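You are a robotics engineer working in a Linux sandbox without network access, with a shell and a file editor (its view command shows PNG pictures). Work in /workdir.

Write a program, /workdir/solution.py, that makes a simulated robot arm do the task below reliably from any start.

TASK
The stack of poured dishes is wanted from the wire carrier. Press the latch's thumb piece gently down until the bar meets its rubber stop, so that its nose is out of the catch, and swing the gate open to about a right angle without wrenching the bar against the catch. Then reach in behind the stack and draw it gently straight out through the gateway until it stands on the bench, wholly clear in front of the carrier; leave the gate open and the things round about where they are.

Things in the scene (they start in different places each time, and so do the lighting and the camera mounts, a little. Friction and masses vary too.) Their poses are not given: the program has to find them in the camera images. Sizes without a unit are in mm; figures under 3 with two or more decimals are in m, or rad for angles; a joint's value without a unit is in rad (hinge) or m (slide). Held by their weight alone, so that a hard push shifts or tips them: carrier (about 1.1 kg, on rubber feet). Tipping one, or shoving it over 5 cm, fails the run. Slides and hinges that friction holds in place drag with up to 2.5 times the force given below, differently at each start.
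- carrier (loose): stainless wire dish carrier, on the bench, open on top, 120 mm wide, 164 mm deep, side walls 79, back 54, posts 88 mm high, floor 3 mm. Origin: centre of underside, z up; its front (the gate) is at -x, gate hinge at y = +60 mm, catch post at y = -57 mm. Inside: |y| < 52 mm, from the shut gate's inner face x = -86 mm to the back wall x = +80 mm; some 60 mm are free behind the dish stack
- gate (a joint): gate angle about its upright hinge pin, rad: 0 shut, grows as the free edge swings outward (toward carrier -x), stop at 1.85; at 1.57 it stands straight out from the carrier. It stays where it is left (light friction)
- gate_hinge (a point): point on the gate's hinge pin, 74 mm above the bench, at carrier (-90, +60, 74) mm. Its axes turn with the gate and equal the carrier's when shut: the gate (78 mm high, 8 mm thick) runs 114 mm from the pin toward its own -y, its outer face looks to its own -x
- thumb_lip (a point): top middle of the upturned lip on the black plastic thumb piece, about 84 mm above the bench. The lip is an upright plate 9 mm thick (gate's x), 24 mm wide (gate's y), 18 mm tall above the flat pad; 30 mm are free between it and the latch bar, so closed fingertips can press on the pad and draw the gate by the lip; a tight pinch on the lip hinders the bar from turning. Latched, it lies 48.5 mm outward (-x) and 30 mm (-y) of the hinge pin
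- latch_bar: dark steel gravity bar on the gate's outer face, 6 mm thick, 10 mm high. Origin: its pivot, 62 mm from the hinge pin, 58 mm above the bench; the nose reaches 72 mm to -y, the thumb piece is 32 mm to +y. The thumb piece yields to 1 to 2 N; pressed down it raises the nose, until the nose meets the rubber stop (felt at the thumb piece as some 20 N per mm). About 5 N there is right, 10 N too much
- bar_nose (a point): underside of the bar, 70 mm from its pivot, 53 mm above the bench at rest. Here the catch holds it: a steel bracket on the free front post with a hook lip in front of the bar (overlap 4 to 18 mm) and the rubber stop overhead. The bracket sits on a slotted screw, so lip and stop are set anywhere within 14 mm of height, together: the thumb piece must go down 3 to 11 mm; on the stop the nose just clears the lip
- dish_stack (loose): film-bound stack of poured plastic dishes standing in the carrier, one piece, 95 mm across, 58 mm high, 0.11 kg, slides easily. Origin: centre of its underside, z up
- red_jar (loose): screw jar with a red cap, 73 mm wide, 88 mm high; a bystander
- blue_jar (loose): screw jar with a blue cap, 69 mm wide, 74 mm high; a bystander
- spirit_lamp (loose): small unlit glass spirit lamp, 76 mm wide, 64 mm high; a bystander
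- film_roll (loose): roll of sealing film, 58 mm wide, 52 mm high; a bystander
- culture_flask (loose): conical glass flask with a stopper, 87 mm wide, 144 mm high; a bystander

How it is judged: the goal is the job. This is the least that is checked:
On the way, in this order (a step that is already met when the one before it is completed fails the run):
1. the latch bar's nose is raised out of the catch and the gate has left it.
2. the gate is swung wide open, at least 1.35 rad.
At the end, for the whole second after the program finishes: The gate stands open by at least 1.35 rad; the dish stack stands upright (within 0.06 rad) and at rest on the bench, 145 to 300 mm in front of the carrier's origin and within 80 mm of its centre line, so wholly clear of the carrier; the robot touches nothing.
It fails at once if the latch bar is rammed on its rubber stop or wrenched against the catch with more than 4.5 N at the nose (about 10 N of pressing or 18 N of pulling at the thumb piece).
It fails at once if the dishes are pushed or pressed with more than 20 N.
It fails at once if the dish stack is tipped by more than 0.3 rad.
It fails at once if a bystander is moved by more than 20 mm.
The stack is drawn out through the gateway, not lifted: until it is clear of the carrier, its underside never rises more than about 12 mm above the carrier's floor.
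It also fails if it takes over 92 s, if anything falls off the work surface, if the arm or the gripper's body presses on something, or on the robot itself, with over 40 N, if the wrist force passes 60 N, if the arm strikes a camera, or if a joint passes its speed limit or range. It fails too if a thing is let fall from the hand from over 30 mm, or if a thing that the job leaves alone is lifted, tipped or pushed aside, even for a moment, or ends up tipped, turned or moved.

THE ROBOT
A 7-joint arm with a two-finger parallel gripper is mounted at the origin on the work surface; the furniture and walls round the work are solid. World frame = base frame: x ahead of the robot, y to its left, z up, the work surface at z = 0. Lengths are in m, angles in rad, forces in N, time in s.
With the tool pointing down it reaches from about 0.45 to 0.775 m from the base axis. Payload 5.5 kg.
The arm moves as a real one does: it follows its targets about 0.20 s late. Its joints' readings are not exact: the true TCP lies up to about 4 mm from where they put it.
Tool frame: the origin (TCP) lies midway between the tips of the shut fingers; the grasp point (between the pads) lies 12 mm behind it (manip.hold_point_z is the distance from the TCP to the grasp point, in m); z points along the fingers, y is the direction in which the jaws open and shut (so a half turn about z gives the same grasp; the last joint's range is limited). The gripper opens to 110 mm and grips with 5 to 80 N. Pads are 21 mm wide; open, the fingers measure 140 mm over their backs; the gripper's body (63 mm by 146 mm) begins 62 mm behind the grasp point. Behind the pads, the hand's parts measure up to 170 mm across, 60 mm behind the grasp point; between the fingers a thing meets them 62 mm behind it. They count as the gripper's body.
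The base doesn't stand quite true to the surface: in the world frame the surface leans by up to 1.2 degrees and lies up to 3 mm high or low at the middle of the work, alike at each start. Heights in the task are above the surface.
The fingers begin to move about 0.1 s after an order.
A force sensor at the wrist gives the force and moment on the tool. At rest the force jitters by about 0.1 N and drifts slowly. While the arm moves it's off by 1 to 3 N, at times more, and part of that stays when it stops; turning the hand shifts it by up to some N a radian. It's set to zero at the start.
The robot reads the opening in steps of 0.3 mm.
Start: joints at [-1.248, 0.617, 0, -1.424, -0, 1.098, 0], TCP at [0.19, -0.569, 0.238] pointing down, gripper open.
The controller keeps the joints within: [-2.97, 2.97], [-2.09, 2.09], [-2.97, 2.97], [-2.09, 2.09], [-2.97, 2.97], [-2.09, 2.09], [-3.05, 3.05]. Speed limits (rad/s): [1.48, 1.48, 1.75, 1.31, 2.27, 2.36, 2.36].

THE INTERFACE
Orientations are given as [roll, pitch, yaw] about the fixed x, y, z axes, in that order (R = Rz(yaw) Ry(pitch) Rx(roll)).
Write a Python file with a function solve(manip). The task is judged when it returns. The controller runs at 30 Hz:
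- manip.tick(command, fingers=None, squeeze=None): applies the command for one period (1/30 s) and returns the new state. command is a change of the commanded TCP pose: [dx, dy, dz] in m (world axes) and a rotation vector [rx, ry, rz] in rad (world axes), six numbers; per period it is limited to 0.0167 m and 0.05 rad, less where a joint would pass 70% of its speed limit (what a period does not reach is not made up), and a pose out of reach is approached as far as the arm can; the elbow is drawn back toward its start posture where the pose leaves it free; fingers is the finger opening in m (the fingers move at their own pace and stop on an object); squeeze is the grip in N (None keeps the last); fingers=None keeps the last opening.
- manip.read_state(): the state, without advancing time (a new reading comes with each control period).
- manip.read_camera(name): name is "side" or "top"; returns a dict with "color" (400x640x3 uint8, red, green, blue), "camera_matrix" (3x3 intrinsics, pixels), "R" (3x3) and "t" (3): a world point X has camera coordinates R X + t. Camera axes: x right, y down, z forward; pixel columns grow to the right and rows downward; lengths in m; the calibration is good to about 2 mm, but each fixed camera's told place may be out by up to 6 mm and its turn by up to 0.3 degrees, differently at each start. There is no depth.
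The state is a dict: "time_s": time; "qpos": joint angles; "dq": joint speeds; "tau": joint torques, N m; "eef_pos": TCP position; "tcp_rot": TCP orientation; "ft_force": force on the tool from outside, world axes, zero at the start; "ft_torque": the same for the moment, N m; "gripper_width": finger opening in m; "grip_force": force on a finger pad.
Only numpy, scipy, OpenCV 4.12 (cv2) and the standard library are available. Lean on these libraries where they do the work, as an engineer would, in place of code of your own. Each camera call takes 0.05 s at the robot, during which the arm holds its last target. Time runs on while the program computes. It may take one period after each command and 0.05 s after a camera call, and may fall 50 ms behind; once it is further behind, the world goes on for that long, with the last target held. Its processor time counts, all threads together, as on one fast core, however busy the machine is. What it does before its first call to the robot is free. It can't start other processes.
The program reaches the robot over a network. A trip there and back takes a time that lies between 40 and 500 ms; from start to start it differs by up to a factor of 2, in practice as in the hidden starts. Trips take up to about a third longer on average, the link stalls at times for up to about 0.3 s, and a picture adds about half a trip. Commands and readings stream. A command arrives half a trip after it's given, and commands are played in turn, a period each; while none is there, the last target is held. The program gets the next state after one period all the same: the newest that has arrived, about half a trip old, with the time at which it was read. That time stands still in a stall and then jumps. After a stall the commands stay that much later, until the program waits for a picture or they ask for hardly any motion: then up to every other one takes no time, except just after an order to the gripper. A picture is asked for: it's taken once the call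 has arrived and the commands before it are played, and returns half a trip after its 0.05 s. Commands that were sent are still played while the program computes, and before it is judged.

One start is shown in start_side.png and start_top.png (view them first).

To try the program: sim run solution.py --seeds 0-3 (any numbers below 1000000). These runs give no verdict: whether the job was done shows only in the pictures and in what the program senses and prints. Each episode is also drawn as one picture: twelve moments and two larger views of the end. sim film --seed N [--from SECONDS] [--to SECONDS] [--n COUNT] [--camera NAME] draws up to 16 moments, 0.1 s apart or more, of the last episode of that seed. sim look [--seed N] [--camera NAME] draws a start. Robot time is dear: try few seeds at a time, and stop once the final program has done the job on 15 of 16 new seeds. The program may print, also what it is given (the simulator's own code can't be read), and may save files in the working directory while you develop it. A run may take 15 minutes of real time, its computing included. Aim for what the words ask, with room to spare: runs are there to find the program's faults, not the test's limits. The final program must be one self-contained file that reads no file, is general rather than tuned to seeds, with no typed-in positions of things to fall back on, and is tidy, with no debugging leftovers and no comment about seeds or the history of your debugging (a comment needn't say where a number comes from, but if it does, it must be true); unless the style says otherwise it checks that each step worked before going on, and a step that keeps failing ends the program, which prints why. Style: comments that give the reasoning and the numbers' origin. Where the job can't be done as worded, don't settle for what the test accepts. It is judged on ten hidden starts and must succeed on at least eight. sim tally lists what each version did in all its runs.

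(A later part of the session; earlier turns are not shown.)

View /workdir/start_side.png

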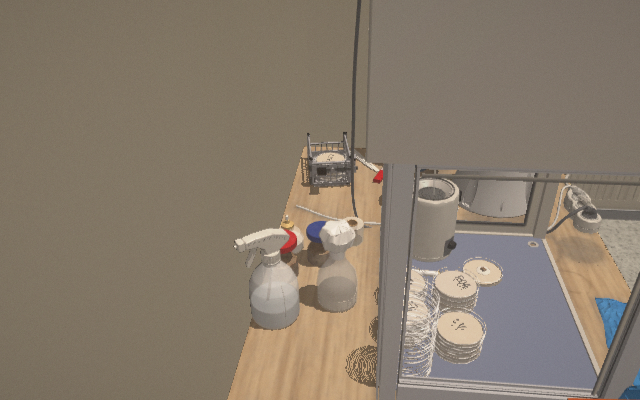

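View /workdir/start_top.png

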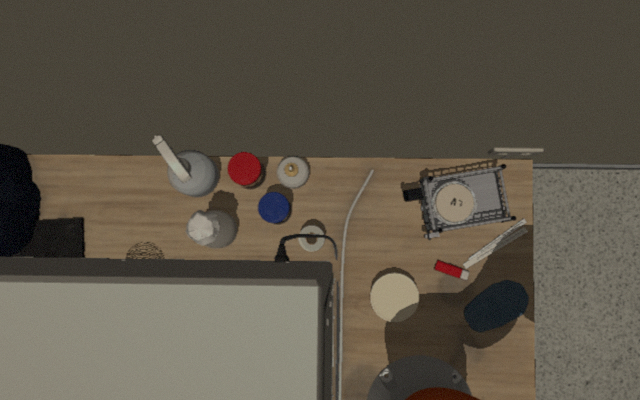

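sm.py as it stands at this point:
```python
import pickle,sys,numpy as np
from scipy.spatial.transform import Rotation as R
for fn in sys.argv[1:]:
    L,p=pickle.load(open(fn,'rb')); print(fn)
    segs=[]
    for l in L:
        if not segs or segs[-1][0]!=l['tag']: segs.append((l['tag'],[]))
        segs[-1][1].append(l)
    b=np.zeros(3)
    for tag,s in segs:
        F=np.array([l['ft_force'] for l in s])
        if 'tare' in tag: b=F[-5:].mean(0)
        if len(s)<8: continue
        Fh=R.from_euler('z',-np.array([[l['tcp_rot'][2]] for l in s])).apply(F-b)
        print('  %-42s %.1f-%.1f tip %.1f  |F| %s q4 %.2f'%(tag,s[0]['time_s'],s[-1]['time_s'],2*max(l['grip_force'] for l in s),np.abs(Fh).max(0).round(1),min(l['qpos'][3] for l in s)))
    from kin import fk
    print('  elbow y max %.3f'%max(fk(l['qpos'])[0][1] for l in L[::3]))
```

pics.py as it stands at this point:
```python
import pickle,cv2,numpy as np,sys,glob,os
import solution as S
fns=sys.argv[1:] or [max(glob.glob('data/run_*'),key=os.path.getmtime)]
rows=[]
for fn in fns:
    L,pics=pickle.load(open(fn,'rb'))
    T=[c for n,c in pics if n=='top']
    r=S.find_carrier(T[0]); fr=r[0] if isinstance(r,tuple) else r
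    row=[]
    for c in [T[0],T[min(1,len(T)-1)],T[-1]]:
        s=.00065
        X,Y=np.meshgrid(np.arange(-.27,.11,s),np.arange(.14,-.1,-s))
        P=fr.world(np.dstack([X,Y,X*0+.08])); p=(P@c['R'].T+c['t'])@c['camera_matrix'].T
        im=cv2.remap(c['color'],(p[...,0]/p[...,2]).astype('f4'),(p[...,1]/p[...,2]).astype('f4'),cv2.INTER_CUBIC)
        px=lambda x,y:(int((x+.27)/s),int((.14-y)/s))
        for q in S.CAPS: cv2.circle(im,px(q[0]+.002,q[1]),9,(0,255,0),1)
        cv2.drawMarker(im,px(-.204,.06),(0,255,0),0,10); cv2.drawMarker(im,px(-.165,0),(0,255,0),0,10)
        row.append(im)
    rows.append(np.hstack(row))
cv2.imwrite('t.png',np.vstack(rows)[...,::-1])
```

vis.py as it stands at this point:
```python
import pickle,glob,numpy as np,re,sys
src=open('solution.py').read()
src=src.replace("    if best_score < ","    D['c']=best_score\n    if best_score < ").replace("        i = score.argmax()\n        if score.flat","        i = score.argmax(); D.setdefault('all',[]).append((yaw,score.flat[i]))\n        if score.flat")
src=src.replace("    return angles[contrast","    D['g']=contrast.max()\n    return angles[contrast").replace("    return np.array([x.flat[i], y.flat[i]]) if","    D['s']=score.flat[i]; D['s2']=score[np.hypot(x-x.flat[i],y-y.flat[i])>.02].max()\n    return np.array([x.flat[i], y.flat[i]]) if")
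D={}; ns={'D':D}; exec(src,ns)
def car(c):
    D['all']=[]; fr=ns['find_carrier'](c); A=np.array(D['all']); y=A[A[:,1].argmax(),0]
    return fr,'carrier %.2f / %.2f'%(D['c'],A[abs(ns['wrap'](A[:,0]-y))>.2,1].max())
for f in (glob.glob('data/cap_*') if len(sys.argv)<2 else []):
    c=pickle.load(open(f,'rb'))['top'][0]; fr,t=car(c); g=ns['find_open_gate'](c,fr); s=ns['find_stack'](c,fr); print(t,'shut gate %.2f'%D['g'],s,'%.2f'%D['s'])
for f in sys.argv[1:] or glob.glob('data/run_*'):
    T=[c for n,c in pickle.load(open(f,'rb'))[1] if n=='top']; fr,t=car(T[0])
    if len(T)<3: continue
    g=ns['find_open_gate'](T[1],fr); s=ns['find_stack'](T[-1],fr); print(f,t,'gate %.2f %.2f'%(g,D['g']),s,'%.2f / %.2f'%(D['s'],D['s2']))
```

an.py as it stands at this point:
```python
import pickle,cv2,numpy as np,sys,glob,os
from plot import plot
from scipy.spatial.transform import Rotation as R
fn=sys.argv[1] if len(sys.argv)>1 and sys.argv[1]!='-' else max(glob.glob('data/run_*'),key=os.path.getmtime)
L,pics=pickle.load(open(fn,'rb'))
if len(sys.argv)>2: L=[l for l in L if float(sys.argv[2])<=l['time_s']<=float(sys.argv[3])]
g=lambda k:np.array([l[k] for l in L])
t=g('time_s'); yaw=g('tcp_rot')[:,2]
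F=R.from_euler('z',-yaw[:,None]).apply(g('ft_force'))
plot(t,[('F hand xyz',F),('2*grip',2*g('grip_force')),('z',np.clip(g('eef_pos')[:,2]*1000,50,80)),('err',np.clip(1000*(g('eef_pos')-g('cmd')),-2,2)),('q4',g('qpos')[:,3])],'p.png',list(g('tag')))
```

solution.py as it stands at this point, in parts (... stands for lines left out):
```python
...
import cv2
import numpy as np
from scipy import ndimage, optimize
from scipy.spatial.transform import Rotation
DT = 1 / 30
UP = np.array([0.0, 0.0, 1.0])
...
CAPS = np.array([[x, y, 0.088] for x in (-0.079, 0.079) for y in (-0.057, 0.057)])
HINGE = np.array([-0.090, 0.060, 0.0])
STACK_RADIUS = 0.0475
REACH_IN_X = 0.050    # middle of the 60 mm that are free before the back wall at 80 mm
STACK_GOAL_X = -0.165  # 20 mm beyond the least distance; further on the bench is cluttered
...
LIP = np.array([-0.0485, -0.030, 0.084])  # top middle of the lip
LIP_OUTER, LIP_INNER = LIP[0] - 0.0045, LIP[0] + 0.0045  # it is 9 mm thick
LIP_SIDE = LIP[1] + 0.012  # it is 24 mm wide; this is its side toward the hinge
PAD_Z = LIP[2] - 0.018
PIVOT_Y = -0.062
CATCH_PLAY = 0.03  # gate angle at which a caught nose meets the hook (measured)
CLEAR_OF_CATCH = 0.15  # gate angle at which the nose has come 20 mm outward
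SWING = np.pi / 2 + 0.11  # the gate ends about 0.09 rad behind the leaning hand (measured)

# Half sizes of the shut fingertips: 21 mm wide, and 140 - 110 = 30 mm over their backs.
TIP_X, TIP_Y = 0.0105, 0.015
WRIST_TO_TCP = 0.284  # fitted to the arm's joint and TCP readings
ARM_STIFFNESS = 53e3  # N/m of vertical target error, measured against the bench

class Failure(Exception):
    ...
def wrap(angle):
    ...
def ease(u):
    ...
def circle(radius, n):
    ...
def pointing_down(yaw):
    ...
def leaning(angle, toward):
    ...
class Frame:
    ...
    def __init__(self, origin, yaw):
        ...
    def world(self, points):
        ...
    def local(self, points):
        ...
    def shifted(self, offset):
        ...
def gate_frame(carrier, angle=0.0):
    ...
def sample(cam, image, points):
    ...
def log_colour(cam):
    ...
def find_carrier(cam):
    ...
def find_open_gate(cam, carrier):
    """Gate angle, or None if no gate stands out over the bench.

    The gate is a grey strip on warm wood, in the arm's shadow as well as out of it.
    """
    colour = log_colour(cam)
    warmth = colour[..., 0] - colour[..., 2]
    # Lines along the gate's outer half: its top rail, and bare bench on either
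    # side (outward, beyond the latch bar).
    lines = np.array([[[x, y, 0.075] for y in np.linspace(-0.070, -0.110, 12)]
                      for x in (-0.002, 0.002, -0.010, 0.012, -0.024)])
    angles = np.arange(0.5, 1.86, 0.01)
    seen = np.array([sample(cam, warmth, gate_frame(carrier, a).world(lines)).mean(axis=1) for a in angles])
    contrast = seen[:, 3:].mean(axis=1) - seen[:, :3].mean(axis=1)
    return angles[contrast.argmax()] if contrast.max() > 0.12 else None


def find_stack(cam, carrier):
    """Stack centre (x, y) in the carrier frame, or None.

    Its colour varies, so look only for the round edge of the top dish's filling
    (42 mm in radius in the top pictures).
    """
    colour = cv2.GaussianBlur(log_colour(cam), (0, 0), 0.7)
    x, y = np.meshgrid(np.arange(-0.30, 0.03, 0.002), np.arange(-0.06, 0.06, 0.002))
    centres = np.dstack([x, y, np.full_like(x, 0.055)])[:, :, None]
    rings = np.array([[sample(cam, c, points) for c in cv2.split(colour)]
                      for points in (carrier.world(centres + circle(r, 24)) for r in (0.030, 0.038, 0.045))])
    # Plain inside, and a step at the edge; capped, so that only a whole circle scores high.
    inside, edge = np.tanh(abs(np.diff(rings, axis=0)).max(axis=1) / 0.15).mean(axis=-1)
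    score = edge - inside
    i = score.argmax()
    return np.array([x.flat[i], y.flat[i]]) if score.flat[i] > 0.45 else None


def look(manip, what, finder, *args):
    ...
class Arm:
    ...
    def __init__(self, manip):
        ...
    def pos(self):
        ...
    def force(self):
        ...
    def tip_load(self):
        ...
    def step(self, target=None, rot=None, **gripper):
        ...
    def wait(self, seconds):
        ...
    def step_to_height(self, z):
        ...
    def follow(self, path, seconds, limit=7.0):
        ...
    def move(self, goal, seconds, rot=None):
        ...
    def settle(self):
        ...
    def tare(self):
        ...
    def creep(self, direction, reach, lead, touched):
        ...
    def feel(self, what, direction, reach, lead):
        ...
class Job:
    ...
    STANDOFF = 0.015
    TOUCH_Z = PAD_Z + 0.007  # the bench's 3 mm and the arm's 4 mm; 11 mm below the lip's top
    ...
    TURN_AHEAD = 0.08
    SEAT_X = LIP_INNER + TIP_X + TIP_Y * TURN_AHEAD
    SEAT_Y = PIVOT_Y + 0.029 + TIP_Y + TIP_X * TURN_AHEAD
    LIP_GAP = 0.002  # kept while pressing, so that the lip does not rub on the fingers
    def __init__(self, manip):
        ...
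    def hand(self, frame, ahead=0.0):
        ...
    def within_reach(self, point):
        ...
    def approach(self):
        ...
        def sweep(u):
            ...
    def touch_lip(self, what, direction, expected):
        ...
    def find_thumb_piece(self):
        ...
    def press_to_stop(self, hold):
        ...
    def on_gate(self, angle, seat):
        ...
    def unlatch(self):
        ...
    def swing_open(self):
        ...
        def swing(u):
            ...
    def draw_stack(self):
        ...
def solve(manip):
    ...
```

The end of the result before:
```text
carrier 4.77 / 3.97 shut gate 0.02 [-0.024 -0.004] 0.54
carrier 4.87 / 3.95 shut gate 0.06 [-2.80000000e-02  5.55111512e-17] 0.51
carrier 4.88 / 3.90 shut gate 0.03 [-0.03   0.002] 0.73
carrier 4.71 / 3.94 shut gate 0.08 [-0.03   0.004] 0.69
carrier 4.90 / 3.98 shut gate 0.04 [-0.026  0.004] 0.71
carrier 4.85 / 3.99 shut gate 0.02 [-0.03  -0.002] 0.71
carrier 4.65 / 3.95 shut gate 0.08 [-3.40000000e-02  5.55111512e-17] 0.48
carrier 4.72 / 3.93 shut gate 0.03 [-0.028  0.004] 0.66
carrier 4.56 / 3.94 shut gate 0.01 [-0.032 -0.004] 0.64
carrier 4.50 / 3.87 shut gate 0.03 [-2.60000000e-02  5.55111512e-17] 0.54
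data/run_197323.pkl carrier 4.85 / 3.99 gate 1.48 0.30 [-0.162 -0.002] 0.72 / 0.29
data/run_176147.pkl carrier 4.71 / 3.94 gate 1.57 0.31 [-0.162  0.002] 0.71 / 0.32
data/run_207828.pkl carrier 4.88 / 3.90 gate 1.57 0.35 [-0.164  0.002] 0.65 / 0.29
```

```bash
cd /workdir; sed -i 's/score.flat\[i\] > 0.45 else None/score.flat[i] > 0.42 else None  # measured: stack 0.5 up, clutter 0.3/' solution.py
(cat solution.py; cat <<'E'

_press=Job.press_to_stop
def _half(self,hold):
    if hold>2: return _press(self,hold)
    self.arm.move(np.r_[self.arm.target[:2], self.carrier.origin[2]+PAD_Z-0.004],1.5); self.arm.wait(.7); return self.arm.tip_load
Job.press_to_stop=_half
E
cat wrap.py) > dev2.py; sim run dev2.py --seeds 3 | tee out.txt;  cat solution.py wrap.py > dev.py; sim run dev.py --seeds 8-10 | tee -a out.txt; F=$(grep -o '/workdir/data/run.*pkl' out.txt); python3 sm.py $F | grep -vE "tare|settle|approach"; python3 pics.py $F; python3 vis.py $F
```

View /workdir/t.png

```text
seed 3: ran (77.79 s, 0.07 s of it while the program computed)
  peaks (forces smoothed over 0.04 s; joint_speed as a share of its limit): {'wrist_N': 5.13, 'joint_speed': 0.5}
  printed:
    nose still caught, +3.2 N on the lip
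    stop met 8.3 mm down with 4.5 N
    nose out of the catch, -0.1 N on the lip
    gate seen open at 1.63 rad
    stack seen 166 mm in front of the carrier, -2 mm off its centre line
    done
    /workdir/data/run_199167.pkl
seed 3 drawn, picture: /workdir/pics/film_19_3.png
1 run
seed 8: ran (61.38 s, 0.07 s of it while the program computed)
  peaks (forces smoothed over 0.04 s; joint_speed as a share of its limit): {'wrist_N': 5.15, 'joint_speed': 0.49}
  printed:
    stop met 4.6 mm down with 4.5 N
    nose out of the catch, -0.0 N on the lip
    gate seen open at 1.63 rad
    stack seen 162 mm in front of the carrier, -2 mm off its centre line
    done
    /workdir/data/run_195894.pkl
seed 9: ran (60.9 s, 0.17 s of it while the program computed)
  peaks (forces smoothed over 0.04 s; joint_speed as a share of its limit): {'wrist_N': 6.0, 'joint_speed': 0.5}
  printed:
    stop met 4.0 mm down with 4.6 N
    nose out of the catch, -0.4 N on the lip
    gate seen open at 1.62 rad
    stack seen 164 mm in front of the carrier, +4 mm off its centre line
    done
    /workdir/data/run_205967.pkl
seed 10: ran (64.32 s, 0.17 s of it while the program computed)
  peaks (forces smoothed over 0.04 s; joint_speed as a share of its limit): {'wrist_N': 4.93, 'joint_speed': 0.51}
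  printed:
    stop met 6.7 mm down with 4.5 N
    nose out of the catch, -0.3 N on the lip
    gate seen open at 1.61 rad
    stack seen 162 mm in front of the carrier, +2 mm off its centre line
    done
    /workdir/data/run_186100.pkl
seed 8 drawn, picture: /workdir/pics/film_22_8.png
seed 9 drawn, picture: /workdir/pics/film_22_9.png
seed 10 drawn, picture: /workdir/pics/film_22_10.png
3 run
/workdir/data/run_199167.pkl
  find_thumb_piece/touch_lip/feel/creep      6.6-11.3 tip 1.1  |F| [1.3 0.5 0.7] q4 -2.02
  find_thumb_piece/touch_lip                 11.3-11.8 tip 4.5  |F| [4.8 0.6 0.8] q4 -2.02
  find_thumb_piece/move/follow               11.8-13.1 tip 0.0  |F| [0.6 0.9 1. ] q4 -2.02
  find_thumb_piece/touch_lip/feel/creep      14.0-22.4 tip 0.6  |F| [0.6 0.7 0.3] q4 -1.94
  find_thumb_piece/touch_lip                 22.4-22.9 tip 2.8  |F| [0.9 3.1 0.3] q4 -1.95
  find_thumb_piece/move/follow               22.9-24.1 tip 0.0  |F| [0.7 1.  0.6] q4 -1.94
  find_thumb_piece/feel/creep                25.0-28.2 tip 0.2  |F| [0.5 0.4 0.5] q4 -1.96
  unlatch/_half/move/follow                  28.2-29.7 tip 1.2  |F| [0.4 1.4 1.5] q4 -1.96
  unlatch/_half/wait                         29.7-30.4 tip 1.1  |F| [0.2 1.5 1.7] q4 -1.96
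  unlatch/creep                              30.4-32.2 tip 2.0  |F| [1.9 1.5 1.7] q4 -1.97
  unlatch/follow                             32.2-33.8 tip 4.6  |F| [4.3 2.2 1.7] q4 -1.97
  unlatch/wait                               33.8-34.4 tip 4.5  |F| [4.3 1.7 0.6] q4 -1.96
  unlatch/move/follow                        34.4-35.2 tip 4.4  |F| [3.9 1.3 1.1] q4 -1.95
  unlatch/wait                               35.2-35.8 tip 0.7  |F| [0.9 0.5 1.3] q4 -1.95
  unlatch/_half/press_to_stop                35.8-44.5 tip 4.6  |F| [0.6 1.6 4.7] q4 -1.95
  unlatch/_half/press_to_stop/wait           44.6-45.2 tip 5.1  |F| [0.6 0.9 5.4] q4 -1.95
  unlatch/creep                              45.3-49.0 tip 3.4  |F| [3.5 1.1 3.5] q4 -1.96
  unlatch/follow                             49.0-50.6 tip 3.3  |F| [3.4 1.4 4.1] q4 -1.96
  unlatch/wait                               50.6-51.2 tip 1.1  |F| [0.8 1.  1.2] q4 -1.95
  swing_open/follow                          51.2-57.7 tip 1.8  |F| [2.  1.5 1.6] q4 -1.94
  swing_open/move/follow                     57.7-61.0 tip 2.1  |F| [2.2 1.9 1.6] q4 -1.80
  draw_stack/move/follow                     62.3-64.2 tip 0.0  |F| [1.1 0.9 1.1] q4 -1.80
  draw_stack/follow                          65.1-71.6 tip 0.4  |F| [0.8 1.  1. ] q4 -2.02
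  draw_stack/move/follow                     71.6-75.0 tip 0.4  |F| [1.7 1.5 1.8] q4 -2.02
  elbow y max 0.020
/workdir/data/run_195894.pkl
  find_thumb_piece/touch_lip/feel/creep      6.5-12.3 tip 1.4  |F| [1.4 0.7 0.4] q4 -2.01
  find_thumb_piece/touch_lip                 12.3-12.7 tip 5.2  |F| [5.6 0.4 1.4] q4 -2.00
  find_thumb_piece/move/follow               12.7-14.0 tip 0.0  |F| [1.3 1.3 0.9] q4 -2.01
  find_thumb_piece/touch_lip/feel/creep      14.8-21.4 tip 0.9  |F| [0.5 0.6 0.4] q4 -1.92
  find_thumb_piece/touch_lip                 21.4-21.8 tip 2.9  |F| [1.1 2.7 0.7] q4 -1.92
  find_thumb_piece/move/follow               21.8-23.0 tip 0.0  |F| [0.9 0.9 0.5] q4 -1.91
  find_thumb_piece/feel/creep                23.8-26.6 tip 0.8  |F| [0.3 0.6 1.2] q4 -1.94
  unlatch/press_to_stop                      26.6-30.5 tip 4.6  |F| [0.6 1.4 4.8] q4 -1.94
  unlatch/press_to_stop/wait                 30.6-31.2 tip 5.1  |F| [0.5 1.1 5.4] q4 -1.94
  unlatch/creep                              31.3-33.1 tip 2.8  |F| [3.1 1.5 2.3] q4 -1.94
  unlatch/follow                             33.1-34.7 tip 4.1  |F| [3.9 1.3 2.6] q4 -1.94
  unlatch/wait                               34.7-35.3 tip 1.1  |F| [0.8 0.6 1.1] q4 -1.93
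  swing_open/follow                          35.3-41.8 tip 1.1  |F| [1.7 1.4 1.4] q4 -1.93
  swing_open/move/follow                     41.8-45.1 tip 1.0  |F| [2.  1.7 1.9] q4 -1.81
  draw_stack/move/follow                     46.2-48.1 tip 0.0  |F| [1.  1.  1.7] q4 -1.81
  draw_stack/follow                          48.9-55.4 tip 0.4  |F| [1.  1.  1.1] q4 -2.02
  draw_stack/move/follow                     55.4-58.8 tip 0.4  |F| [1.6 1.  1.6] q4 -2.02
  elbow y max 0.055
/workdir/data/run_205967.pkl
  find_thumb_piece/touch_lip/feel/creep      6.4-11.5 tip 0.5  |F| [0.5 0.5 0.4] q4 -1.94
  find_thumb_piece/touch_lip                 11.6-11.9 tip 6.3  |F| [6.3 1.  1.5] q4 -1.93
  find_thumb_piece/move/follow               11.9-13.2 tip 0.0  |F| [0.8 0.9 0.8] q4 -1.93
  find_thumb_piece/touch_lip/feel/creep      14.0-22.8 tip 1.0  |F| [0.4 1.1 0.9] q4 -1.86
  find_thumb_piece/touch_lip                 22.8-23.1 tip 3.4  |F| [1.3 3.5 0.5] q4 -1.86
  find_thumb_piece/move/follow               23.1-24.3 tip 0.0  |F| [0.8 0.9 0.8] q4 -1.86
  find_thumb_piece/feel/creep                25.1-27.4 tip 0.7  |F| [0.3 0.5 0.8] q4 -1.88
  unlatch/press_to_stop                      27.5-30.3 tip 4.7  |F| [0.6 1.6 4.6] q4 -1.88
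  unlatch/press_to_stop/wait                 30.4-31.0 tip 5.2  |F| [0.6 1.2 5. ] q4 -1.88
  unlatch/creep                              31.1-33.0 tip 2.6  |F| [2.9 1.4 2. ] q4 -1.88
  unlatch/follow                             33.0-34.6 tip 3.6  |F| [3.8 1.8 2.3] q4 -1.88
  unlatch/wait                               34.6-35.2 tip 0.9  |F| [0.6 0.6 0.8] q4 -1.87
  swing_open/follow                          35.2-41.7 tip 0.8  |F| [1.1 1.  1.4] q4 -1.87
  swing_open/move/follow                     41.7-45.0 tip 0.7  |F| [1.6 1.5 1.7] q4 -1.72
  draw_stack/move/follow                     45.9-47.9 tip 0.0  |F| [0.7 0.7 1. ] q4 -1.68
  draw_stack/follow                          48.6-55.1 tip 0.4  |F| [1.  0.6 1.4] q4 -1.97
  draw_stack/move/follow                     55.1-58.5 tip 0.3  |F| [1.7 1.4 1.8] q4 -1.97
  elbow y max 0.021
/workdir/data/run_186100.pkl
  find_thumb_piece/touch_lip/feel/creep      6.2-13.5 tip 1.3  |F| [1.1 0.6 0.8] q4 -1.82
  find_thumb_piece/touch_lip                 13.6-13.9 tip 5.0  |F| [5.1 1.  1.4] q4 -1.82
  find_thumb_piece/move/follow               13.9-15.2 tip 0.0  |F| [0.7 1.5 1. ] q4 -1.82
  find_thumb_piece/touch_lip/feel/creep      16.0-22.9 tip 0.5  |F| [0.4 0.5 0.6] q4 -1.73
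  find_thumb_piece/touch_lip                 22.9-23.2 tip 2.8  |F| [1.1 2.8 0.5] q4 -1.73
  find_thumb_piece/move/follow               23.3-24.4 tip 0.0  |F| [1.  0.8 0.6] q4 -1.73
  find_thumb_piece/feel/creep                25.2-27.7 tip 0.7  |F| [0.3 0.4 0.9] q4 -1.76
  unlatch/press_to_stop                      27.7-33.7 tip 4.6  |F| [0.4 1.5 4.9] q4 -1.76
  unlatch/press_to_stop/wait                 33.8-34.4 tip 4.9  |F| [0.4 0.9 5.2] q4 -1.76
  unlatch/creep                              34.5-36.1 tip 2.8  |F| [3.  1.1 2.6] q4 -1.76
  unlatch/follow                             36.2-37.7 tip 3.9  |F| [4.  1.4 2.8] q4 -1.76
  unlatch/wait                               37.8-38.3 tip 1.0  |F| [0.7 1.2 0.9] q4 -1.75
  swing_open/follow                          38.4-44.8 tip 1.9  |F| [2.3 1.6 1.6] q4 -1.75
  swing_open/move/follow                     44.9-48.1 tip 2.0  |F| [2.3 1.3 1.6] q4 -1.66
  draw_stack/move/follow                     49.2-51.2 tip 0.0  |F| [0.8 0.6 0.9] q4 -1.69
  draw_stack/follow                          51.9-58.4 tip 0.3  |F| [1.3 0.8 1.2] q4 -1.88
  draw_stack/move/follow                     58.4-61.8 tip 0.2  |F| [1.6 1.2 1.6] q4 -1.88
  elbow y max 0.025
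/workdir/data/run_199167.pkl carrier 4.56 / 3.94 gate 1.67 0.32 [-0.168  0.002] 0.65 / 0.29
/workdir/data/run_195894.pkl carrier 4.77 / 3.97 gate 1.63 0.32 [-0.162 -0.002] 0.65 / 0.31
/workdir/data/run_205967.pkl carrier 4.72 / 3.93 gate 1.62 0.37 [-0.164  0.004] 0.70 / 0.41
/workdir/data/run_186100.pkl carrier 4.76 / 3.95 gate 1.61 0.40 [-0.162  0.002] 0.72 / 0.32
```

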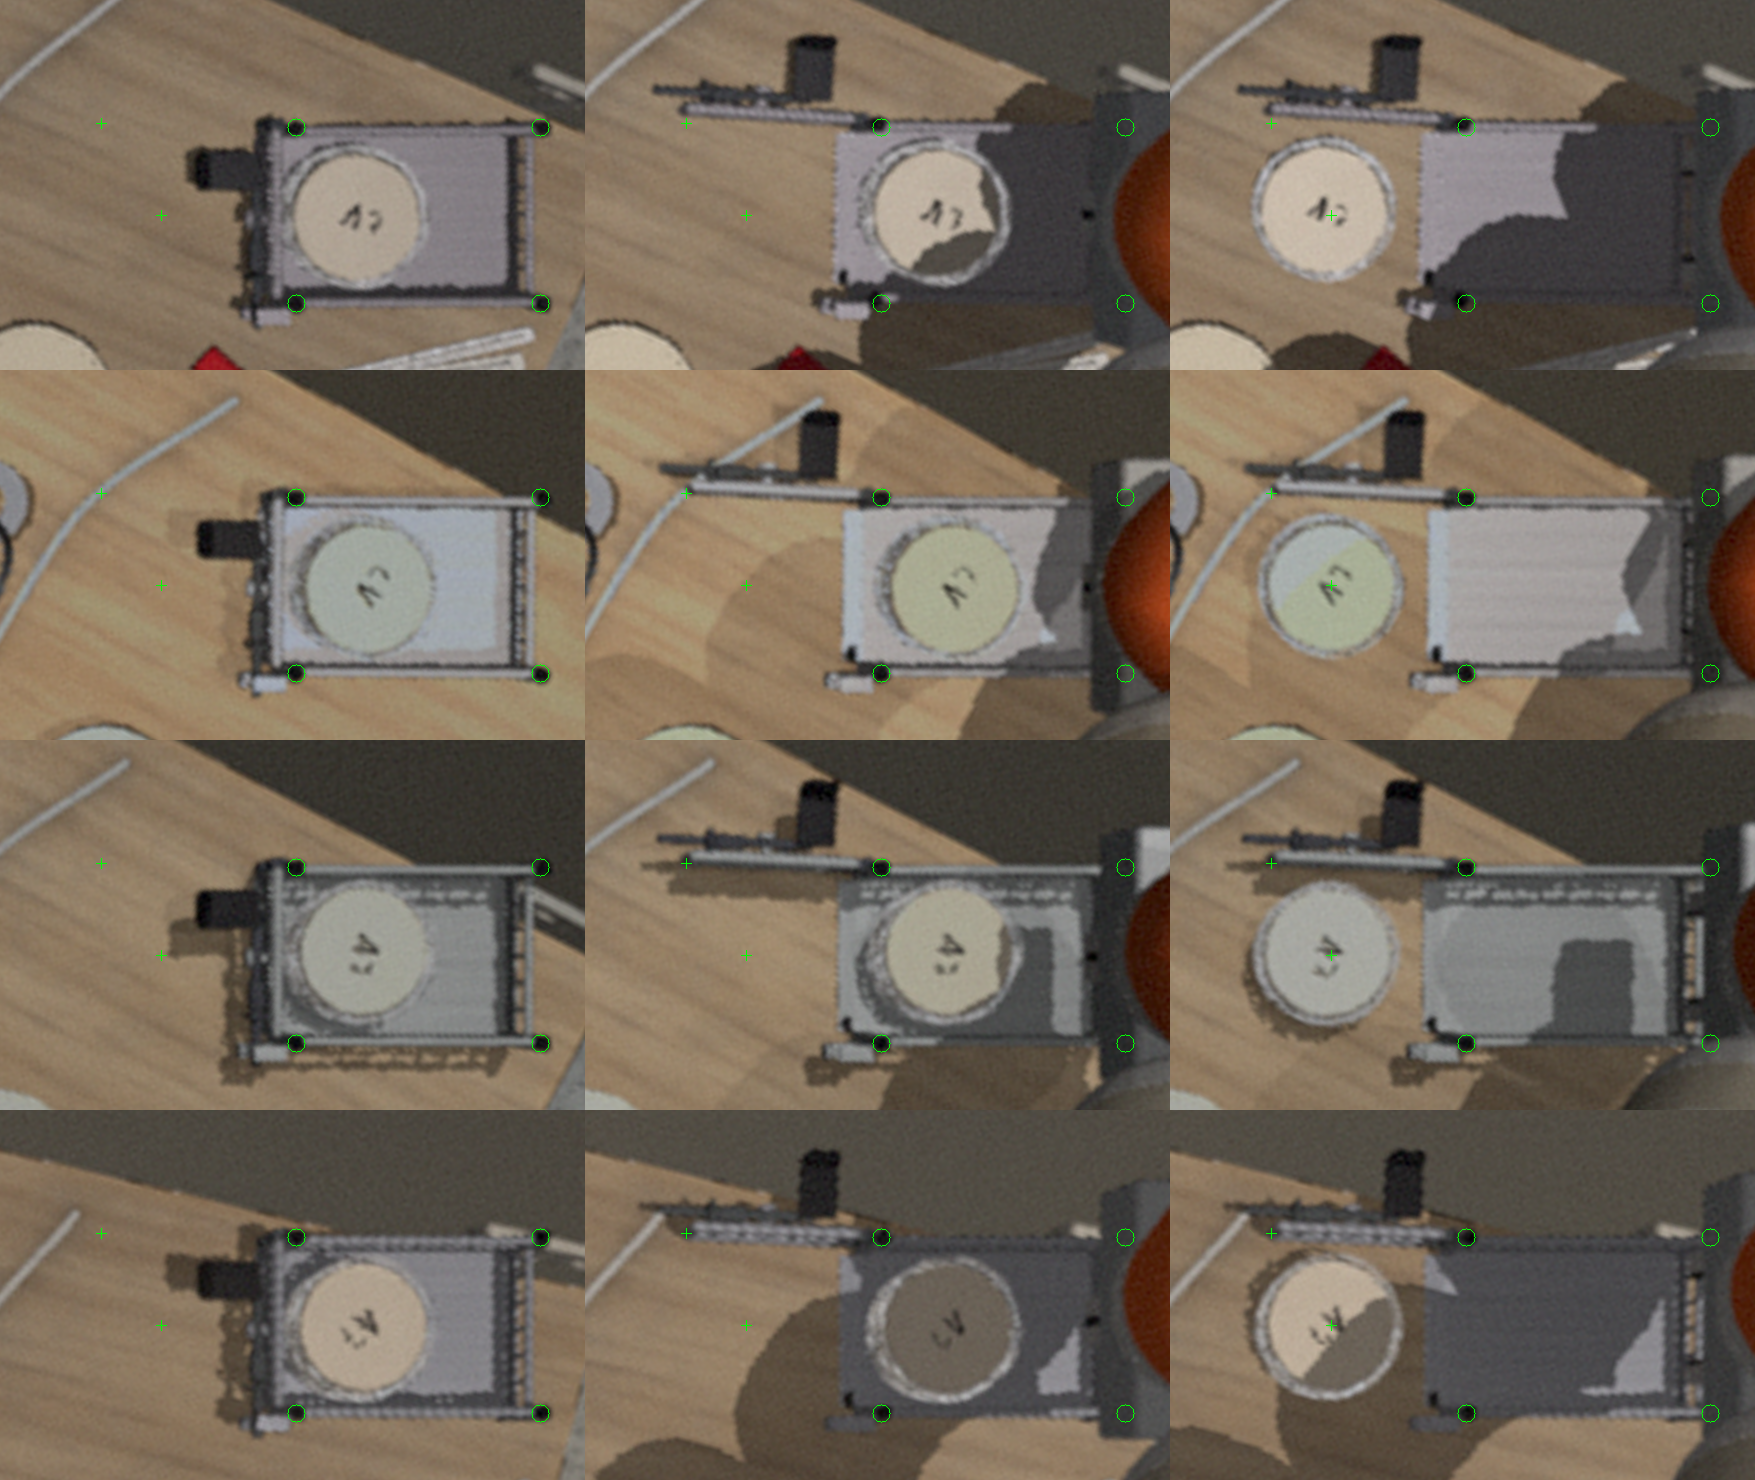

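```bash
cd /workdir; python3 - <<'E'
import pickle,glob,numpy as np,solution as S
for f in glob.glob('data/run_*'):
    L,p=pickle.load(open(f,'rb')); g=S.gate_frame(S.find_carrier(p[0][1]))
    tl=np.array([l['grip_force']>.1 for l in L]); on=np.where(tl[1:]&~tl[:-1])[0][:3]+1
    a,b,c=[g.local(L[i]['eef_pos'])*1e3 for i in on]
    print(f,'dx %.1f dy %.1f dz %.1f'%(a[0]+63.5,b[1]+3,c[2]-66))
E
python3 - <<'E'
s=open('/workdir/solution.py').read()
s=s.replace("> 0.42 else None  # measured: stack 0.5 up, clutter 0.3","> 0.45 else None")
s=s.replace("    score = edge - inside\n","    score = edge - inside  # measured: 0.65 or more for the stack on the bench, up to 0.4 elsewhere\n")
s=s.replace("about 0.09 rad behind","0.05 to 0.09 rad behind")
s=s.replace("    contrast = seen[:, 3:].mean(axis=1) - seen[:, :3].mean(axis=1)\n","    # Measured: 0.3 or more for the gate, up to 0.08 for anything else.\n    contrast = seen[:, 3:].mean(axis=1) - seen[:, :3].mean(axis=1)\n").replace("contrast.max() > 0.12","contrast.max() > 0.15")
s=s.replace("its top rail, and bare bench on either\n    # side (outward, beyond the latch bar).","two on its top rail, one on the latch bar,\n    # and two on the bare bench to either side.")
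open('/workdir/solution.py','w').write(s)
E
cat solution.py; awk 'length>118' solution.py
```

```text
data/run_186100.pkl dx 3.1 dy -1.8 dz 0.2
data/run_195894.pkl dx -1.9 dy 0.1 dz -0.2
data/run_197323.pkl dx 7.7 dy -3.3 dz -0.1
data/run_205503.pkl dx -1.5 dy -4.8 dz 0.1
data/run_176147.pkl dx -0.5 dy -4.1 dz 0.2
data/run_207828.pkl dx -1.6 dy -6.0 dz 0.0
data/run_199167.pkl dx -6.2 dy -1.4 dz -0.3
data/run_205967.pkl dx -1.7 dy -8.5 dz -0.1
"""Unlatch the wire carrier's gate, swing it open and draw the dish stack out.

The top camera finds the carrier, but its told pose can be a centimetre out at
the bench, and the shut fingertips (21 mm) must enter a 30 mm gap. So the camera
gives the heading and a first position, and three light touches on the thumb
piece fix x, y and z in the arm's own readings. The shut fingertips then press
the latch and draw the gate by the lip; the half-open fingers draw the stack.

Units are m, rad, N and s. Sizes come from the task text unless said otherwise.
"""
import cv2
import numpy as np
from scipy import ndimage, optimize
from scipy.spatial.transform import Rotation

DT = 1 / 30
UP = np.array([0.0, 0.0, 1.0])

# Carrier frame. The posts' black caps were measured in top pictures.
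CAPS = np.array([[x, y, 0.088] for x in (-0.079, 0.079) for y in (-0.057, 0.057)])
HINGE = np.array([-0.090, 0.060, 0.0])
STACK_RADIUS = 0.0475
REACH_IN_X = 0.050    # middle of the 60 mm that are free before the back wall at 80 mm
STACK_GOAL_X = -0.165  # 20 mm beyond the least distance; further on the bench is cluttered

# Gate frame (origin at the foot of the hinge pin).
LIP = np.array([-0.0485, -0.030, 0.084])  # top middle of the lip
LIP_OUTER, LIP_INNER = LIP[0] - 0.0045, LIP[0] + 0.0045  # it is 9 mm thick
LIP_SIDE = LIP[1] + 0.012  # it is 24 mm wide; this is its side toward the hinge
PAD_Z = LIP[2] - 0.018
PIVOT_Y = -0.062
CATCH_PLAY = 0.03  # gate angle at which a caught nose meets the hook (measured)
CLEAR_OF_CATCH = 0.15  # gate angle at which the nose has come 20 mm outward
SWING = np.pi / 2 + 0.11  # the gate ends 0.05 to 0.09 rad behind the leaning hand (measured)

# Half sizes of the shut fingertips: 21 mm wide, and 140 - 110 = 30 mm over their backs.
TIP_X, TIP_Y = 0.0105, 0.015
WRIST_TO_TCP = 0.284  # fitted to the arm's joint and TCP readings
ARM_STIFFNESS = 53e3  # N/m of vertical target error, measured against the bench


class Failure(Exception):
    """A step did not work; the message says why."""


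# ---------------------------------------------------------------- geometry

def wrap(angle):
    return (angle + np.pi) % (2 * np.pi) - np.pi


def ease(u):
    """Smooth step from 0 to 1, for moves that start and end at rest."""
    u = np.clip(u, 0, 1)
    return u * u * (3 - 2 * u)


def circle(radius, n):
    a = np.arange(n) * 2 * np.pi / n
    return radius * np.c_[np.cos(a), np.sin(a), np.zeros(n)]


def pointing_down(yaw):
    return Rotation.from_euler("xyz", [np.pi, 0, yaw])


def leaning(angle, toward):
    """The turn about the TCP that moves the wrist along the level unit vector `toward`."""
    return Rotation.from_rotvec(angle * np.cross(UP, toward))


class Frame:
    """An upright frame standing on the bench."""

    def __init__(self, origin, yaw):
        self.origin, self.yaw = np.array(origin, float), yaw
        self.axes = Rotation.from_rotvec(yaw * UP).as_matrix()
        self.x, self.y = self.axes.T[:2]

    def world(self, points):
        return np.asarray(points) @ self.axes.T + self.origin

    def local(self, points):
        return (np.asarray(points) - self.origin) @ self.axes

    def shifted(self, offset):
        return Frame(self.origin + offset, self.yaw)


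def gate_frame(carrier, angle=0.0):
    """Seen from above, the gate opens clockwise."""
    return Frame(carrier.world(HINGE), carrier.yaw - angle)


# ------------------------------------------------------------------ vision

def sample(cam, image, points):
    """Values of a one-channel image where the camera sees the world points."""
    p = (points @ cam["R"].T + cam["t"]) @ cam["camera_matrix"].T
    rows_cols = [p[..., 1] / p[..., 2], p[..., 0] / p[..., 2]]
    return ndimage.map_coordinates(image, rows_cols, order=1, mode="nearest")


def log_colour(cam):
    """Differences of logarithms are contrasts, which the lighting hardly changes."""
    return np.log(cam["color"].astype(np.float32) + 8)


def find_carrier(cam):
    """Carrier frame from the four black post caps and the black thumb piece, or None."""
    grey = log_colour(cam).mean(axis=2)
    # A cap is some 4 px across and darker than most of a ring round it; not all
    # of the ring, since a cap may be seen against the dark wall or next to the gate.
    soft = cv2.GaussianBlur(grey, (0, 0), 0.8)
    ring = np.sort([np.roll(soft, np.rint(d[:2]).astype(int), (0, 1)) for d in circle(4, 8)], axis=0)
    spot = np.tanh(np.maximum(ring[2] - soft, 0) / 0.4)
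    spot = cv2.GaussianBlur(cv2.dilate(spot, np.ones((3, 3))), (0, 0), 0.7)  # slack for the search steps
    patch = np.tanh(np.maximum(cv2.blur(grey, (31, 31)) - cv2.medianBlur(grey, 5), 0) / 0.6)

    # Try every heading at every place in front of the robot. Each of the five parts
    # scores up to 1; the thumb piece is what tells the front from the back.
    cell = 0.002
    x, y = np.meshgrid(np.arange(0.2, 0.8, cell), np.arange(-0.6, 0.6, cell), indexing="ij")
    thumb = HINGE + LIP + [0.010, 0, -0.009]  # a little in from the lip, well inside the black
    spot = sample(cam, spot, np.dstack([x, y, np.full_like(x, CAPS[0, 2])]))
    patch = sample(cam, patch, np.dstack([x, y, np.full_like(x, thumb[2])]))
    best_score, best = 0.0, None
    for yaw in np.radians(np.arange(-180, 180, 1.5)):
        shifts = np.rint(Frame([0, 0, 0], yaw).world([*CAPS, thumb])[:, :2] / cell).astype(int)
        score = sum(np.roll(m, -s, (0, 1)) for m, s in zip([spot] * 4 + [patch], shifts))
        i = score.argmax()
        if score.flat[i] > best_score:
            best_score, best = score.flat[i], np.array([x.flat[i], y.flat[i], yaw])
    if best_score < 4.0:  # four parts alone cannot reach this
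        return None

    # Refine below a pixel: lay four cap-sized discs on the darkest places.
    discs = CAPS[:, None] + np.r_[circle(0.001, 12), circle(0.0028, 12)]
    simplex = best + np.r_[np.zeros((1, 3)), np.diag([0.0015, 0.0015, 0.015])]
    fit = optimize.minimize(
        lambda v: sample(cam, grey, Frame([v[0], v[1], 0], v[2]).world(discs)).mean(),
        best, method="Nelder-Mead", options=dict(initial_simplex=simplex, xatol=5e-5, fatol=1e-4))
    return Frame([fit.x[0], fit.x[1], 0], fit.x[2])


def find_open_gate(cam, carrier):
    """Gate angle, or None if no gate stands out over the bench.

    The gate is a grey strip on warm wood, in the arm's shadow as well as out of it.
    """
    colour = log_colour(cam)
    warmth = colour[..., 0] - colour[..., 2]
    # Lines along the gate's outer half: two on its top rail, one on the latch bar,
    # and two on the bare bench to either side.
    lines = np.array([[[x, y, 0.075] for y in np.linspace(-0.070, -0.110, 12)]
                      for x in (-0.002, 0.002, -0.010, 0.012, -0.024)])
    angles = np.arange(0.5, 1.86, 0.01)
    seen = np.array([sample(cam, warmth, gate_frame(carrier, a).world(lines)).mean(axis=1) for a in angles])
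    # Measured: 0.3 or more for the gate, up to 0.08 for anything else.
    contrast = seen[:, 3:].mean(axis=1) - seen[:, :3].mean(axis=1)
    return angles[contrast.argmax()] if contrast.max() > 0.15 else None


def find_stack(cam, carrier):
    """Stack centre (x, y) in the carrier frame, or None.

    Its colour varies, so look only for the round edge of the top dish's filling
    (42 mm in radius in the top pictures).
    """
    colour = cv2.GaussianBlur(log_colour(cam), (0, 0), 0.7)
    x, y = np.meshgrid(np.arange(-0.30, 0.03, 0.002), np.arange(-0.06, 0.06, 0.002))
    centres = np.dstack([x, y, np.full_like(x, 0.055)])[:, :, None]
    rings = np.array([[sample(cam, c, points) for c in cv2.split(colour)]
                      for points in (carrier.world(centres + circle(r, 24)) for r in (0.030, 0.038, 0.045))])
    # Plain inside, and a step at the edge; capped, so that only a whole circle scores high.
    inside, edge = np.tanh(abs(np.diff(rings, axis=0)).max(axis=1) / 0.15).mean(axis=-1)
    score = edge - inside  # measured: 0.65 or more for the stack on the bench, up to 0.4 elsewhere
    i = score.argmax()
    return np.array([x.flat[i], y.flat[i]]) if score.flat[i] > 0.45 else None


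def look(manip, what, finder, *args):
    """Run a finder on the top camera, with fresh pictures if it finds nothing."""
    for _ in range(3):
        found = finder(manip.read_camera("top"), *args)
        if found is not None:
            return found
    raise Failure(f"{what} was not found in three top pictures")


# --------------------------------------------------------------------- arm

class Arm:
    """Tracks the commanded pose. All moves keep below the controller's speed
    limits, since what it cuts from a command would be lost from this sum."""

    def __init__(self, manip):
        self.manip = manip
        self.state = manip.read_state()
        self.target = np.array(self.state["eef_pos"])
        self.rot = Rotation.from_euler("xyz", self.state["tcp_rot"])
        self.bias = np.zeros(3)

    @property
    def pos(self):
        return np.asarray(self.state["eef_pos"])

    @property
    def force(self):
        return np.asarray(self.state["ft_force"]) - self.bias

    @property
    def tip_load(self):
        """Load on the fingers. Measured: the pad reading is half the force with which
        the tips bear on a thing, and unlike the wrist sensor it is not upset by motion."""
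        return 2 * self.state["grip_force"]

    def step(self, target=None, rot=None, **gripper):
        target = self.target if target is None else np.array(target)
        rot = self.rot if rot is None else rot
        command = np.r_[target - self.target, (rot * self.rot.inv()).as_rotvec()]
        self.state = self.manip.tick(command, **gripper)
        self.target, self.rot = target, rot

    def wait(self, seconds):
        for _ in range(round(seconds / DT)):
            self.step()

    def step_to_height(self, z):
        self.step([self.target[0], self.target[1], z])

    def follow(self, path, seconds, limit=7.0):
        """Follow path(u) -> (position, rotation) for u from 0 to 1; stop at too much force."""
        n = int(np.ceil(seconds / DT))
        for i in range(1, n + 1):
            self.step(*path(ease(i / n)))
            # The wrist sensor also feels the hand's body, but errs by some N in motion.
            load = max(self.tip_load, np.linalg.norm(self.force) - 6.0)
            if load > limit:
                self.step(self.pos)  # take back the commands that are still on their way
                raise Failure(f"the hand met {load:.1f} N at {self.pos.round(3)}")

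    def move(self, goal, seconds, rot=None):
        start, start_rot = self.target, self.rot
        turn = np.zeros(3) if rot is None else (rot * start_rot.inv()).as_rotvec()
        self.follow(lambda u: (start + u * (goal - start), Rotation.from_rotvec(u * turn) * start_rot), seconds)

    def settle(self):
        """Wait until the readings show the arm at its target."""
        for _ in range(90):
            if np.linalg.norm(self.pos - self.target) < 0.0003:
                return
            self.step()
        raise Failure(f"the arm did not reach {self.target.round(3)}")

    def tare(self):
        """Zero the wrist sensor at rest, since moving and turning leave offsets in it."""
        self.settle()
        readings = []
        for _ in range(6):
            self.step()
            readings.append(self.state["ft_force"])
        self.bias = np.mean(readings, axis=0)

    def creep(self, direction, reach, lead, touched):
        """Creep along a direction until touched(); False if the reach is used up first.

        Readings trail the commands by 0.4 to 0.55 s (measured), more in a stall.
        The target is kept within `lead` of the last reading without contact, so the
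        overshoot is bounded whatever the delay: a slow link only slows the creep.
        """
        start = self.target
        for _ in range(round(20 / DT)):
            if touched():
                return True
            if (self.pos - start) @ direction > reach:
                return False
            room = lead - (self.target - self.pos) @ direction
            self.step(self.target + direction * np.clip(room, 0, lead / 10))
        raise Failure("the arm made no headway in 20 s")

    def feel(self, what, direction, reach, lead):
        """From free space, return the position of first contact along a direction."""
        self.tare()
        if not self.creep(direction, reach, lead, lambda: self.tip_load > 0.2 or -self.force @ direction > 2.5):
            raise Failure(f"{what} was not felt within {reach * 1000:.0f} mm")
        return self.pos


# ------------------------------------------------------------------- steps

class Job:
    # The camera's 6 mm, its 0.3 degrees at 1.3 m (7 mm) and the arm's 4 mm give
    # 10 mm as a root sum of squares. Touches start half as far again from the lip.
    STANDOFF = 0.015
    TOUCH_Z = PAD_Z + 0.007  # the bench's 3 mm and the arm's 4 mm; 11 mm below the lip's top

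    # On the thumb piece the hand is turned a little ahead of the gate. One corner of
    # the tips then pulls the lip with a 31 mm lever, rather than 18 mm at its near edge.
    # The corner beside it presses the pad 29 mm from the pivot, close to the 32 mm
    # for which the task's forces are given.
    TURN_AHEAD = 0.08
    SEAT_X = LIP_INNER + TIP_X + TIP_Y * TURN_AHEAD
    SEAT_Y = PIVOT_Y + 0.029 + TIP_Y + TIP_X * TURN_AHEAD
    LIP_GAP = 0.002  # kept while pressing, so that the lip does not rub on the fingers

    def __init__(self, manip):
        self.manip = manip
        self.seen = look(manip, "the carrier", find_carrier)  # where the camera has it
        self.carrier = self.seen  # where the arm has it; corrected by touch
        self.arm = Arm(manip)
        # With the tool down, joint 7 = pi + azimuth - yaw. Of the two equal grasps,
        # take the one that has it nearer mid-range halfway through the swing.
        azimuth = np.arctan2(self.seen.origin[1], self.seen.origin[0])
        mid_yaw = self.seen.yaw - SWING / 2
        self.flip = min((0, np.pi), key=lambda f: abs(wrap(np.pi + azimuth - mid_yaw - f)))

    def hand(self, frame, ahead=0.0):
        """Pointing down, with the jaws along the frame's y."""
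        return pointing_down(frame.yaw + self.flip - ahead)

    def within_reach(self, point):
        """Hand pose at a point in the carrier frame, square to the carrier's x.

        Close to the base the hand leans outward, along the carrier's y, to keep the
        wrist 0.435 m from the base axis, where the elbow is 0.07 rad from its limit.
        """
        p = self.carrier.world(point)
        r = np.hypot(p[0], p[1])
        outward = self.carrier.y @ p / r
        lean = max(0.435 - r, 0) / (WRIST_TO_TCP * outward)
        return p, leaning(np.clip(lean, -0.15, 0.15), self.carrier.y) * self.hand(self.carrier)

    def approach(self):
        """Shut the fingers, sweep round the base above the clutter, and sink in front of the lip."""
        arm = self.arm
        goal, rot = self.within_reach(HINGE + [LIP_OUTER - TIP_X - self.STANDOFF, LIP[1], self.TOUCH_Z])
        (az0, r0), (az1, r1) = ((np.arctan2(p[1], p[0]), np.hypot(p[0], p[1])) for p in (arm.target, goal))
        z0, z1 = arm.target[2], 0.16  # the tallest bystander is 144 mm high
        yaw0 = arm.state["tcp_rot"][2]
        joint7 = wrap(np.pi + az1 - self.carrier.yaw - self.flip)
        turn = (az1 - az0) - (joint7 - arm.state["qpos"][6])
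        lean = (rot * self.hand(self.carrier).inv()).as_rotvec()

        def sweep(u):
            late = ease(2 * u - 1)
            az, r, z = az0 + u * (az1 - az0), r0 + u * (r1 - r0), z0 + late * (z1 - z0)
            return [r * np.cos(az), r * np.sin(az), z], Rotation.from_rotvec(late * lean) * pointing_down(yaw0 + u * turn)

        arm.step(fingers=0.0, squeeze=20)
        # An eased move peaks at 1.5 times its mean speed; the limit is 1.5 rad/s.
        arm.follow(sweep, max(3.2, 1.2 * abs(turn)))
        arm.move(goal, 1.3, rot)
        if arm.state["gripper_width"] > 0.002:
            raise Failure("the fingers did not shut")

    def touch_lip(self, what, direction, expected):
        """Touch a face of the lip and shift the carrier frame by the error found.

        About half of the 1.2 mm lead is taken up elastically before the carrier would
        slide (measured), and the jump back cuts short the rest.
        """
        contact = self.arm.feel(what, direction, 2 * self.STANDOFF, lead=0.0012)
        self.arm.step(contact - 0.003 * direction)
        error = (contact - gate_frame(self.carrier).world(expected)) @ direction
        self.carrier = self.carrier.shifted(error * direction)
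        for _ in range(30):  # wait until the readings show the fingers free again
            self.arm.step()
            if self.arm.tip_load < 0.2:
                break
        return gate_frame(self.carrier)

    def find_thumb_piece(self):
        """Fix the carrier's x, y and z by touch; ends with the tips on the pad."""
        arm, z = self.arm, self.TOUCH_Z
        # Pushing the lip inward only holds the gate shut; it does not load the catch.
        front, beside = LIP_OUTER - TIP_X, LIP_SIDE + TIP_Y
        gate = self.touch_lip("the lip's outer face", self.carrier.x, [front, 0, z])
        arm.move(gate.world([front - 0.004, beside + self.STANDOFF, z]), 0.8, self.hand(gate))
        arm.move(gate.world([LIP[0], beside + self.STANDOFF, z]), 0.5)
        gate = self.touch_lip("the lip's side", -self.carrier.y, [0, beside, z])
        # Slide sideways into the middle of the gap between lip and bar, then toward the lip.
        arm.move(gate.world([LIP_INNER + 0.015, beside + 0.005, z]), 0.6, self.hand(gate, self.TURN_AHEAD))
        arm.move(gate.world([self.SEAT_X + self.LIP_GAP, self.SEAT_Y, z]), 0.6)
        # The pad gives way for at least 2.7 mm here, so a longer lead does no harm.
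        contact = arm.feel("the thumb pad", -UP, 0.015, lead=0.0015)
        self.carrier = self.carrier.shifted((contact[2] - PAD_Z) * UP)

    def press_to_stop(self, hold):
        """Press with about 5 N, then ease off until only `hold` N bear on the stop.
        Returns the load that the free bar puts on the fingers.

        The target leads the reading by what would give 6 N on a stop of 12 N/mm: about
        0.5 mm, less as the force builds up. The stop measured 6 N/mm through the fingers;
        at the task's 20 N/mm, in series with the arm, the force could reach only about 8 N.
        """
        arm = self.arm
        pad = self.carrier.origin[2] + PAD_Z
        heights, loads = [], []
        while arm.tip_load < 4.5 or arm.force[2] < 2.5:  # the wrist confirms that the load is upward
            if pad - arm.pos[2] > 0.013:
                raise Failure("the bar met no stop within 13 mm")
            if len(loads) * DT > 25:
                raise Failure("the thumb piece does not go down to its stop")
            heights.append(arm.pos[2])
            loads.append(arm.tip_load)
            load = max(arm.tip_load, arm.force[2])
            z = arm.pos[2] - (6.0 - load) / 12e3 - 6.0 / ARM_STIFFNESS
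            arm.step_to_height(min(z, pad - 0.002))  # the first 2 mm are free at any setting
        depth = pad - arm.pos[2]
        if depth < 0.002:
            raise Failure("the fingers pressed on something that did not yield like the thumb piece")
        print(f"stop met {depth * 1000:.1f} mm down with {arm.tip_load:.1f} N")

        # The rubber would brake the gate, so go back to where the load was `hold`
        # above that of the free bar (the lower quartile of the loads on the way down).
        free_bar = np.percentile(loads, 25)
        z = min(h for h, load in zip(heights, loads) if load <= free_bar + hold)
        arm.step_to_height(z - (free_bar + hold) / ARM_STIFFNESS)
        arm.wait(0.7)  # until the readings show it
        return free_bar

    def on_gate(self, angle, seat):
        """Hand pose that keeps the TCP at `seat`, in the gate frame, at a gate angle."""
        gate = gate_frame(self.carrier, angle)
        return gate.world(seat), self.hand(gate, self.TURN_AHEAD)

    def unlatch(self):
        """Press the latch and draw the nose out of the catch; once more, firmer, if it sticks."""
        arm = self.arm
        for hold in (1.2, 2.5):
            free_bar = self.press_to_stop(hold)
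            # Close up to the lip in a straight line (turning would slide the tips down the
            # sloping pad) and by feel: the grippy tips wedge on the lip if they overshoot.
            gate, held, z = gate_frame(self.carrier), arm.tip_load, arm.target[2]
            arm.creep(-gate.x, self.LIP_GAP, 0.0006, lambda: arm.tip_load > held + 0.7)
            seat = gate.local([arm.pos[0], arm.pos[1], z])
            # Against wedging, too, the path spirals inward by 0.3 mm: more than an error
            # of 1 mm in the hinge's place can carry it outward.
            inward = -0.0003 * np.r_[seat[:2], 0] / np.hypot(*seat[:2])
            arm.follow(lambda u: self.on_gate(u * CLEAR_OF_CATCH, seat + u * inward), 1.6, limit=9.0)
            arm.wait(0.6)
            # A free gate adds next to nothing to the bar's load; a caught one adds
            # about 3 N, at which the carrier slides along (both measured).
            pull = arm.tip_load - free_bar
            if pull < 2.0:
                print(f"nose out of the catch, {pull:+.1f} N on the lip")
                return
            print(f"nose still caught, {pull:+.1f} N on the lip")
            drag = arm.target - gate_frame(self.carrier, CATCH_PLAY).world(seat)
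            self.carrier, self.seen = self.carrier.shifted(drag), self.seen.shifted(drag)
            goal, rot = self.on_gate(0, seat + [self.LIP_GAP / 2, 0, 0.002])  # off the lip and the stop
            arm.move(goal, 0.8, rot)
            arm.wait(0.6)
        raise Failure("the nose does not come out of the catch")

    def swing_open(self):
        """Let the bar back up, draw the gate round by the lip, and check it from above.

        As the hand turns, the controller swings the elbow to the robot's left, where the
        flow cabinet stands close by. Leaning the wrist to the right holds it back, and
        so does a slow swing, during which the elbow is drawn back to its start posture.
        In a model of the controller, 0.22 rad and about 6 s keep it 45 mm further off than
        an upright, quick swing, and some 20 mm clear with the carrier at its nearest.
        """
        arm = self.arm
        seat = gate_frame(self.carrier, CLEAR_OF_CATCH).local(arm.target)
        # Leaning dips one corner of the tips by up to 4 mm; it must stay off the pad.
        rise = (PAD_Z + 0.006 - seat[2]) * UP

        def swing(u):
            lifted = ease(2.5 * u)
            p, rot = self.on_gate(CLEAR_OF_CATCH + u * (SWING - CLEAR_OF_CATCH), seat + lifted * rise)
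            return p, leaning(0.22 * lifted, [0, -1, 0]) * rot

        arm.follow(swing, 6.5)
        arm.move(arm.target + 0.003 * gate_frame(self.carrier, SWING).x, 0.4)  # off the lip, to mid-gap
        arm.move(arm.target + 0.055 * UP, 0.9)  # well above the 88 mm posts
        # Over the back of the carrier the arm no longer hides the gate from the camera.
        arm.move(self.carrier.world([REACH_IN_X, 0, 0.125]), 2.0, self.hand(self.carrier))
        arm.settle()
        angle = look(self.manip, "the open gate", find_open_gate, self.seen)
        print(f"gate seen open at {angle:.2f} rad")
        if angle < 1.45:  # any less and it narrows the stack's way
            raise Failure("the gate is not open far enough")

    def draw_stack(self):
        """Reach in behind the stack and draw it straight out, then check it from above."""
        arm = self.arm
        # Two fingers cradle the round stack, which would roll off a single one.
        # 50 mm apart they measure 80 mm over their backs, in a 104 mm wide carrier.
        opening = 0.050
        end = STACK_GOAL_X + np.sqrt(STACK_RADIUS ** 2 - (opening / 2) ** 2) + TIP_X
        # With the tips 30 mm up they push at the stack's mid-height, and the hand's
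        # body, 72 mm higher, clears the 88 mm posts.
        z = 0.030
        arm.step(fingers=opening)
        inside, rot = self.within_reach([REACH_IN_X, 0, z])
        arm.move(inside, 2.0, rot)
        arm.tare()
        if abs(arm.state["gripper_width"] - opening) > 0.003 or arm.tip_load > 0.2:
            raise Failure("the fingers are not free and open behind the stack")
        # Sliding the stack takes about 0.3 N (measured), so 4 N means that it has snagged.
        arm.follow(lambda u: self.within_reach([REACH_IN_X + u * (end - REACH_IN_X), 0, z]), 6.5, limit=4.0)
        arm.move(arm.target + 0.006 * self.carrier.x, 0.6)  # off the stack before rising
        arm.move(arm.target + 0.105 * UP, 1.4)
        arm.move(self.carrier.world([REACH_IN_X, 0, 0.160]), 1.4, self.hand(self.carrier))
        arm.settle()
        x, y = look(self.manip, "the stack", find_stack, self.seen)
        print(f"stack seen {-x * 1000:.0f} mm in front of the carrier, {y * 1000:+.0f} mm off its centre line")
        if x > -0.150:
            raise Failure("the stack is not clear of the carrier")


def solve(manip):
    try:
        job = Job(manip)
        job.approach()
        job.find_thumb_piece()
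        job.unlatch()
        job.swing_open()
        job.draw_stack()
        print("done")
    except Failure as why:
        print(f"stopped: {why}")
            return [r * np.cos(az), r * np.sin(az), z], Rotation.from_rotvec(late * lean) * pointing_down(yaw0 + u * turn)
```

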